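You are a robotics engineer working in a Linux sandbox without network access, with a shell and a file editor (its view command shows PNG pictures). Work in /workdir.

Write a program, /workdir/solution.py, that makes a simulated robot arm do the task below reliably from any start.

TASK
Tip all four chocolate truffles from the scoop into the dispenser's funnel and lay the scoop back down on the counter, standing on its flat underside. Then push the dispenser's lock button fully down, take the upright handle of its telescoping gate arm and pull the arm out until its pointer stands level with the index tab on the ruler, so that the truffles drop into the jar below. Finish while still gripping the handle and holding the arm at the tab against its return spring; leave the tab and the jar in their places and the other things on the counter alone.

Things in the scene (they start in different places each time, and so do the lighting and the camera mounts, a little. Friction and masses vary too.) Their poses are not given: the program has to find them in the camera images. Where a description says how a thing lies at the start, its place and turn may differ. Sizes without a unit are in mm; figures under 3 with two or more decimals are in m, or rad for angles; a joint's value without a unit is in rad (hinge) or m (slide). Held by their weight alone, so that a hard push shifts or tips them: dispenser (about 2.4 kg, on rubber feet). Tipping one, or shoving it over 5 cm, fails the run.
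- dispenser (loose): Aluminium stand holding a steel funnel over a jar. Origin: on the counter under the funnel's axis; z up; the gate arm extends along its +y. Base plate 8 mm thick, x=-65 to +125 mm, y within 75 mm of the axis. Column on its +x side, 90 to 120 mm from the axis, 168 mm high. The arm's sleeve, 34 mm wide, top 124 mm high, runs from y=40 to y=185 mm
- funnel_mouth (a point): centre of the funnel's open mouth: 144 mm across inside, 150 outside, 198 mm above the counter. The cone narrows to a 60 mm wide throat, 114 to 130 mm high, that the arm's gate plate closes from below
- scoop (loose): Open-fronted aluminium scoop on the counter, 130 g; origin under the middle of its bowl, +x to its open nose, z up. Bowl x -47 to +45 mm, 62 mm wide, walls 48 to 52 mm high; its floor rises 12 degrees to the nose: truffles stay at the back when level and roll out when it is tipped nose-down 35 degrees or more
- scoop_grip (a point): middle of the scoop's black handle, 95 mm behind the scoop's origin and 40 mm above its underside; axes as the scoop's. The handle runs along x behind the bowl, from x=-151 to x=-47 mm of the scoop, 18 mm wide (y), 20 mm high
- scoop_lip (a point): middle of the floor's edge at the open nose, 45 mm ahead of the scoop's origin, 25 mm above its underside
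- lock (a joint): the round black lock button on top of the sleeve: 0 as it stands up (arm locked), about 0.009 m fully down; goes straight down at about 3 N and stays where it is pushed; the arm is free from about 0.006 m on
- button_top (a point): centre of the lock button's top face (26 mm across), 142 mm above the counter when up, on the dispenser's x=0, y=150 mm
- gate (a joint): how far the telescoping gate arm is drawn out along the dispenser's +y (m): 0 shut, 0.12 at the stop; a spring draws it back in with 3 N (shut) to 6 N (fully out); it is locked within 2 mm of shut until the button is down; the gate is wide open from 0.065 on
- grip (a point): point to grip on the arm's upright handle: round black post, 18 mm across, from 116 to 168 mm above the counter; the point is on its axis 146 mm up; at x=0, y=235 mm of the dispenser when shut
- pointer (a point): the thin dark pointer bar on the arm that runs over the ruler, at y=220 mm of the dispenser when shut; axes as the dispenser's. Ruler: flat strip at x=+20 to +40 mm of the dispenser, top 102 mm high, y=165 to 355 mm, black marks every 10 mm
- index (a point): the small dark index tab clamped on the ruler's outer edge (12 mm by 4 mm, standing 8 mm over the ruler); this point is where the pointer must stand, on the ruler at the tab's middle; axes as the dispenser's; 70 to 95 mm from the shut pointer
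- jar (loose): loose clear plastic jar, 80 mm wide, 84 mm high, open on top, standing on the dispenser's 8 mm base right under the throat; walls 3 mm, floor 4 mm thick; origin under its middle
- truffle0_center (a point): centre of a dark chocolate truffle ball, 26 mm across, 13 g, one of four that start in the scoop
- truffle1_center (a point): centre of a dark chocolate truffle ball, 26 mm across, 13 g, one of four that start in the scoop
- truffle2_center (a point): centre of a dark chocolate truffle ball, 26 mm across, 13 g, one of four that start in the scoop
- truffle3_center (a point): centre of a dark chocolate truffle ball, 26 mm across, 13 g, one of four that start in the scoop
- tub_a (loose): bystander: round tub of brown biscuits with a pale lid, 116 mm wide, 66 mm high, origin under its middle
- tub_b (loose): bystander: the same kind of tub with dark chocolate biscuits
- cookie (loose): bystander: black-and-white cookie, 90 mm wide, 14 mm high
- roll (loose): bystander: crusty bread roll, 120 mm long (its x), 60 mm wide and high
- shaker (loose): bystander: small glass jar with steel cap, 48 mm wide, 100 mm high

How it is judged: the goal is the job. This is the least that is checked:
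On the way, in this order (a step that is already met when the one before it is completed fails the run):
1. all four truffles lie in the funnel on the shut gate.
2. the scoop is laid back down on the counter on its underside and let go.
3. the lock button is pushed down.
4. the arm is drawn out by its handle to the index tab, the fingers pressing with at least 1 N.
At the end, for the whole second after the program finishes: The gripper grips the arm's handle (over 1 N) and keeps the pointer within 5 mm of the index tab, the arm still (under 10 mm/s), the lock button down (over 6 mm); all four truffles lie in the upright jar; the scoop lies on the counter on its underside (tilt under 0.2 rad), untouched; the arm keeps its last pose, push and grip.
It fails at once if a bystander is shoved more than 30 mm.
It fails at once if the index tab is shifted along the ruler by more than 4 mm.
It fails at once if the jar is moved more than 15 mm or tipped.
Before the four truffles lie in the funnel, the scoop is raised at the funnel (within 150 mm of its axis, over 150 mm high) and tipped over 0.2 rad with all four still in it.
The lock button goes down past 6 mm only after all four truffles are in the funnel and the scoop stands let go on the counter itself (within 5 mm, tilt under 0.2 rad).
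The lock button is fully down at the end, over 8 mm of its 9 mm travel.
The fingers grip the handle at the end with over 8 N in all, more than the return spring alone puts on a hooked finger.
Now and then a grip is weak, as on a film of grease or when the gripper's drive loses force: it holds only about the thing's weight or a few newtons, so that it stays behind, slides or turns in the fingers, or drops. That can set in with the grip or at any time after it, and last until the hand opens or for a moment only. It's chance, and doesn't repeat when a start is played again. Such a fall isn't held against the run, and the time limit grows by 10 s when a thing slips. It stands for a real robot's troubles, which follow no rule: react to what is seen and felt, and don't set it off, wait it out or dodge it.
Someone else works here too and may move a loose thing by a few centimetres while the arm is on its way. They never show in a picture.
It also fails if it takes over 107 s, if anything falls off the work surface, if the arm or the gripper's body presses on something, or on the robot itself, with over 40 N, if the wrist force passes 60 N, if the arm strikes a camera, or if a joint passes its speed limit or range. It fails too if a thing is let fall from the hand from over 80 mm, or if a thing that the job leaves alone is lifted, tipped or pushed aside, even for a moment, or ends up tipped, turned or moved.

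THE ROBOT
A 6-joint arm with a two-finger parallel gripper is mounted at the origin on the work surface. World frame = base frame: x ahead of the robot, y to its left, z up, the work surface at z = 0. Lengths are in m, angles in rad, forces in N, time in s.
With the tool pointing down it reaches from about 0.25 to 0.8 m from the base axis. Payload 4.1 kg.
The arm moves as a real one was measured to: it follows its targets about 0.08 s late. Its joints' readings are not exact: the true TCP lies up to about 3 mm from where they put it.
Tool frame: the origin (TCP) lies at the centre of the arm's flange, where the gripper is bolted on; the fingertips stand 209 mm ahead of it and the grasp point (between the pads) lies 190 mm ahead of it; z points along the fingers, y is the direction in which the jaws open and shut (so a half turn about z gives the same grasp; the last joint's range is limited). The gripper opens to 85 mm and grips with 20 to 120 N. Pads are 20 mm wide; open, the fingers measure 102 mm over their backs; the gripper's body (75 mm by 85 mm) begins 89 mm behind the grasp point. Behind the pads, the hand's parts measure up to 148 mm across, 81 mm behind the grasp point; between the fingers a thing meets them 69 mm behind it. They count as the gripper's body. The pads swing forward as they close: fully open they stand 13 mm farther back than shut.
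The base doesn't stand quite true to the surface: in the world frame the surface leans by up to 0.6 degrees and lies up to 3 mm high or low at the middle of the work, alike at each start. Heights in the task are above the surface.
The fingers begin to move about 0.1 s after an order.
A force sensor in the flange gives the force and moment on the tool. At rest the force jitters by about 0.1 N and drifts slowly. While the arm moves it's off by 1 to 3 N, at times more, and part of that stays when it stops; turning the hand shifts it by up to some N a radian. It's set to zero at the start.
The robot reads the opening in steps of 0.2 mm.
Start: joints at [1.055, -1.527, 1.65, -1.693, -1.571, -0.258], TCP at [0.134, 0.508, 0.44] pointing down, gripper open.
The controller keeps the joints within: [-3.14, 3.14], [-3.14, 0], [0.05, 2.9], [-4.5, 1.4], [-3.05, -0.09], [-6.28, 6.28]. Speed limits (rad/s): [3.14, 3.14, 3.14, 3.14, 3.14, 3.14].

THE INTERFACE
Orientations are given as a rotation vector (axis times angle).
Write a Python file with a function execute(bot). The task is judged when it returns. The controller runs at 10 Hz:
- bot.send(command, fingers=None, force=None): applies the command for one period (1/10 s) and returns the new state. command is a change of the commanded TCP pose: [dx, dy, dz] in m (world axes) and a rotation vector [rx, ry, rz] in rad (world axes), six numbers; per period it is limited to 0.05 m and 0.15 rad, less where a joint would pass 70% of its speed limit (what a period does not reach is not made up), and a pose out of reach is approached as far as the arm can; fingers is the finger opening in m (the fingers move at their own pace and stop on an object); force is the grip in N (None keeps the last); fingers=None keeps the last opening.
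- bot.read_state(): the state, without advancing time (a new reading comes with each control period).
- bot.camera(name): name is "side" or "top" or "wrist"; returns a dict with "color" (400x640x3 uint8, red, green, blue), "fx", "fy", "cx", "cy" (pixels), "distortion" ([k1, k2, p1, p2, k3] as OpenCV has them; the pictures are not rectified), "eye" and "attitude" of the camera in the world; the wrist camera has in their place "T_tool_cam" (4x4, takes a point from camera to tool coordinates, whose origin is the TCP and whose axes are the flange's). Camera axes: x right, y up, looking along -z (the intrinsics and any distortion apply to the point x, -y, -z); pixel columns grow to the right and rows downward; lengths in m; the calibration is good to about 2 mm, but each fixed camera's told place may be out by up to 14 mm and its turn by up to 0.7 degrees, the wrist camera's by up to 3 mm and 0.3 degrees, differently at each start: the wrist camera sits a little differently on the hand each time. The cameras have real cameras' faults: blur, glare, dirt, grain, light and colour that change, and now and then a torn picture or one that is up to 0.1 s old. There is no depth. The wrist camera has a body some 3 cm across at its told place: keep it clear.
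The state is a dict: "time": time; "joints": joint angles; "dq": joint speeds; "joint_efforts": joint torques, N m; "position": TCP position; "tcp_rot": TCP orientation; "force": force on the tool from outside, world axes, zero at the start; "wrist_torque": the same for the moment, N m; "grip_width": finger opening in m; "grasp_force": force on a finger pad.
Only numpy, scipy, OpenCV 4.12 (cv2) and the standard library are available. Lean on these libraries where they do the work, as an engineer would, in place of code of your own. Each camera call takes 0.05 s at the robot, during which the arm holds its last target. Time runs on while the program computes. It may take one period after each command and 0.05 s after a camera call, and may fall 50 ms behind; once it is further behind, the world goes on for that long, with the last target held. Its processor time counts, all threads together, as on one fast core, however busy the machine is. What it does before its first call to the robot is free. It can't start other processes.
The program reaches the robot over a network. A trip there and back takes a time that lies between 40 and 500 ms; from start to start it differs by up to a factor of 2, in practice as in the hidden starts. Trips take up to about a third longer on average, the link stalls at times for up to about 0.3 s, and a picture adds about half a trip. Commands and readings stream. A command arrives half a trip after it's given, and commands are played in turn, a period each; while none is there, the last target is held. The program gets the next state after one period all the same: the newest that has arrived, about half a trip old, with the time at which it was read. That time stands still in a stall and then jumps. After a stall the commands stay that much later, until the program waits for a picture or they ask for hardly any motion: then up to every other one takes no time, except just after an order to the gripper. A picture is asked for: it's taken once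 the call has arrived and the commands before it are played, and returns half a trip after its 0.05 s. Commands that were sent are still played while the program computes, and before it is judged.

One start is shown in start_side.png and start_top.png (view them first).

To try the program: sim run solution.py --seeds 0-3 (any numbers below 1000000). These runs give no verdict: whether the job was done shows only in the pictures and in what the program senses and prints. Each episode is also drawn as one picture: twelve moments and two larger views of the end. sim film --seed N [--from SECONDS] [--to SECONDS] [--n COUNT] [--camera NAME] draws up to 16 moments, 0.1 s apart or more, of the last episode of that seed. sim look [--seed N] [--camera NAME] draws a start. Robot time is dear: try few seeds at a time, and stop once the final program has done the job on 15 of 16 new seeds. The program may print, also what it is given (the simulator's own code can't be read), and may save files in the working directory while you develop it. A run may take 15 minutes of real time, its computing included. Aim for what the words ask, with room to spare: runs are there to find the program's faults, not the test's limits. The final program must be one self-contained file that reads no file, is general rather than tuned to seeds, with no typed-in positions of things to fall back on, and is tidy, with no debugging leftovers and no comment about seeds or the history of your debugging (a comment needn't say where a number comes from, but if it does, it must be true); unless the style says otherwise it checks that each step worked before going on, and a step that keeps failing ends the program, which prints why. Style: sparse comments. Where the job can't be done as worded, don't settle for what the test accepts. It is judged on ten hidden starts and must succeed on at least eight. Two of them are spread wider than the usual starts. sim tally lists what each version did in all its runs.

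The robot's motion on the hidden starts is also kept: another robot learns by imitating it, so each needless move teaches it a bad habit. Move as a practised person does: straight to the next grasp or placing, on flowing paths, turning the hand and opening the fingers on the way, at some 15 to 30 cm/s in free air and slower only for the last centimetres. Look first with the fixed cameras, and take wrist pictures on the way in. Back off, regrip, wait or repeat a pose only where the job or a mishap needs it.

View /workdir/start_side.png

View /workdir/start_top.png

```bash
cd /workdir; ls -la; sim --help; sim run --help; sim look --help; sim film --help; nproc; python3 -V; pip list 2>/dev/null
```

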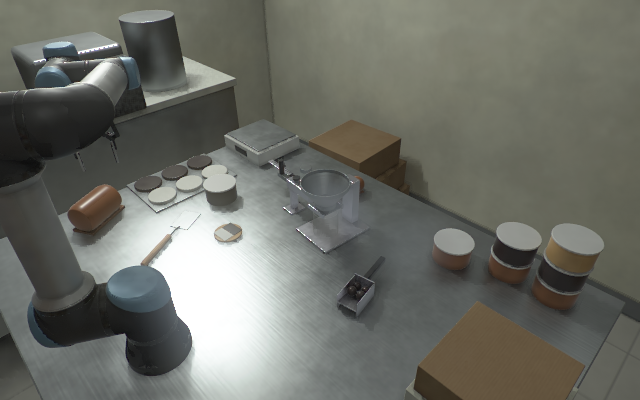

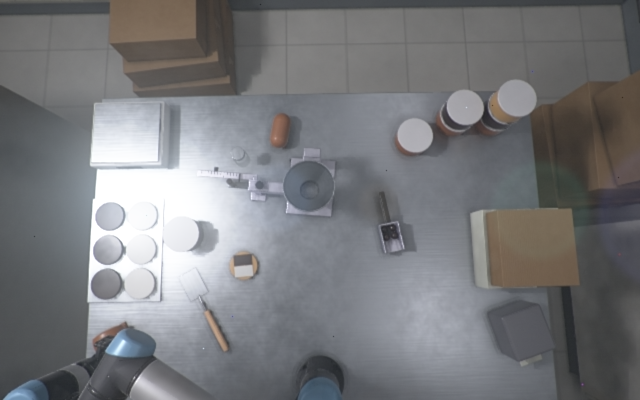

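```text
total 496
drwxr-xr-x  3 agent agent   4096 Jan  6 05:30 .
drwxr-xr-x 23 root  root    4096 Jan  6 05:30 ..
drwxr-xr-x  2 agent agent   4096 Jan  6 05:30 pics
-rw-r--r--  1 agent agent 256769 Jan  1  1970 start_side.png
-rw-r--r--  1 agent agent 234095 Jan  1  1970 start_top.png
usage: sim [-h] {run,look,film,tally} ...

positional arguments:
  {run,look,film,tally}

options:
  -h, --help            show this help message and exit
usage: sim run [-h] [--seeds SEEDS] [--film] program

positional arguments:
  program

options:
  -h, --help     show this help message and exit
  --seeds SEEDS
  --film
usage: sim look [-h] [--seed SEED] [--camera CAMERA]

options:
  -h, --help       show this help message and exit
  --seed SEED
  --camera CAMERA
usage: sim film [-h] [--seed SEED] [--from START] [--to STOP] [--n N]
                [--camera CAMERA]

options:
  -h, --help       show this help message and exit
  --seed SEED
  --from START
  --to STOP
  --n N
  --camera CAMERA
4
Python 3.13.15
```

```bash
cd /workdir; ls pics; for s in 0 1 2 3; do sim look --seed $s; done; sim look --seed 0 --camera wrist; sim tally; ls pics; python3 -c "import numpy, scipy, cv2; print(numpy.__version__, scipy.__version__, cv2.__version__)"; python3 -c "import matplotlib"; python3 -c "import mujoco"
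```

```text
picture: /workdir/pics/look_1.png
picture: /workdir/pics/look_2.png
picture: /workdir/pics/look_3.png
picture: /workdir/pics/look_4.png
picture: /workdir/pics/look_5.png
no runs yet
look_1.png
look_2.png
look_3.png
look_4.png
look_5.png
2.3.5 1.16.1 4.12.0
Traceback (most recent call last):
  File "<string>", line 1, in <module>
    import matplotlib
ModuleNotFoundError: No module named 'matplotlib'
```

View /workdir/pics/look_1.png

View /workdir/pics/look_2.png

View /workdir/pics/look_5.png

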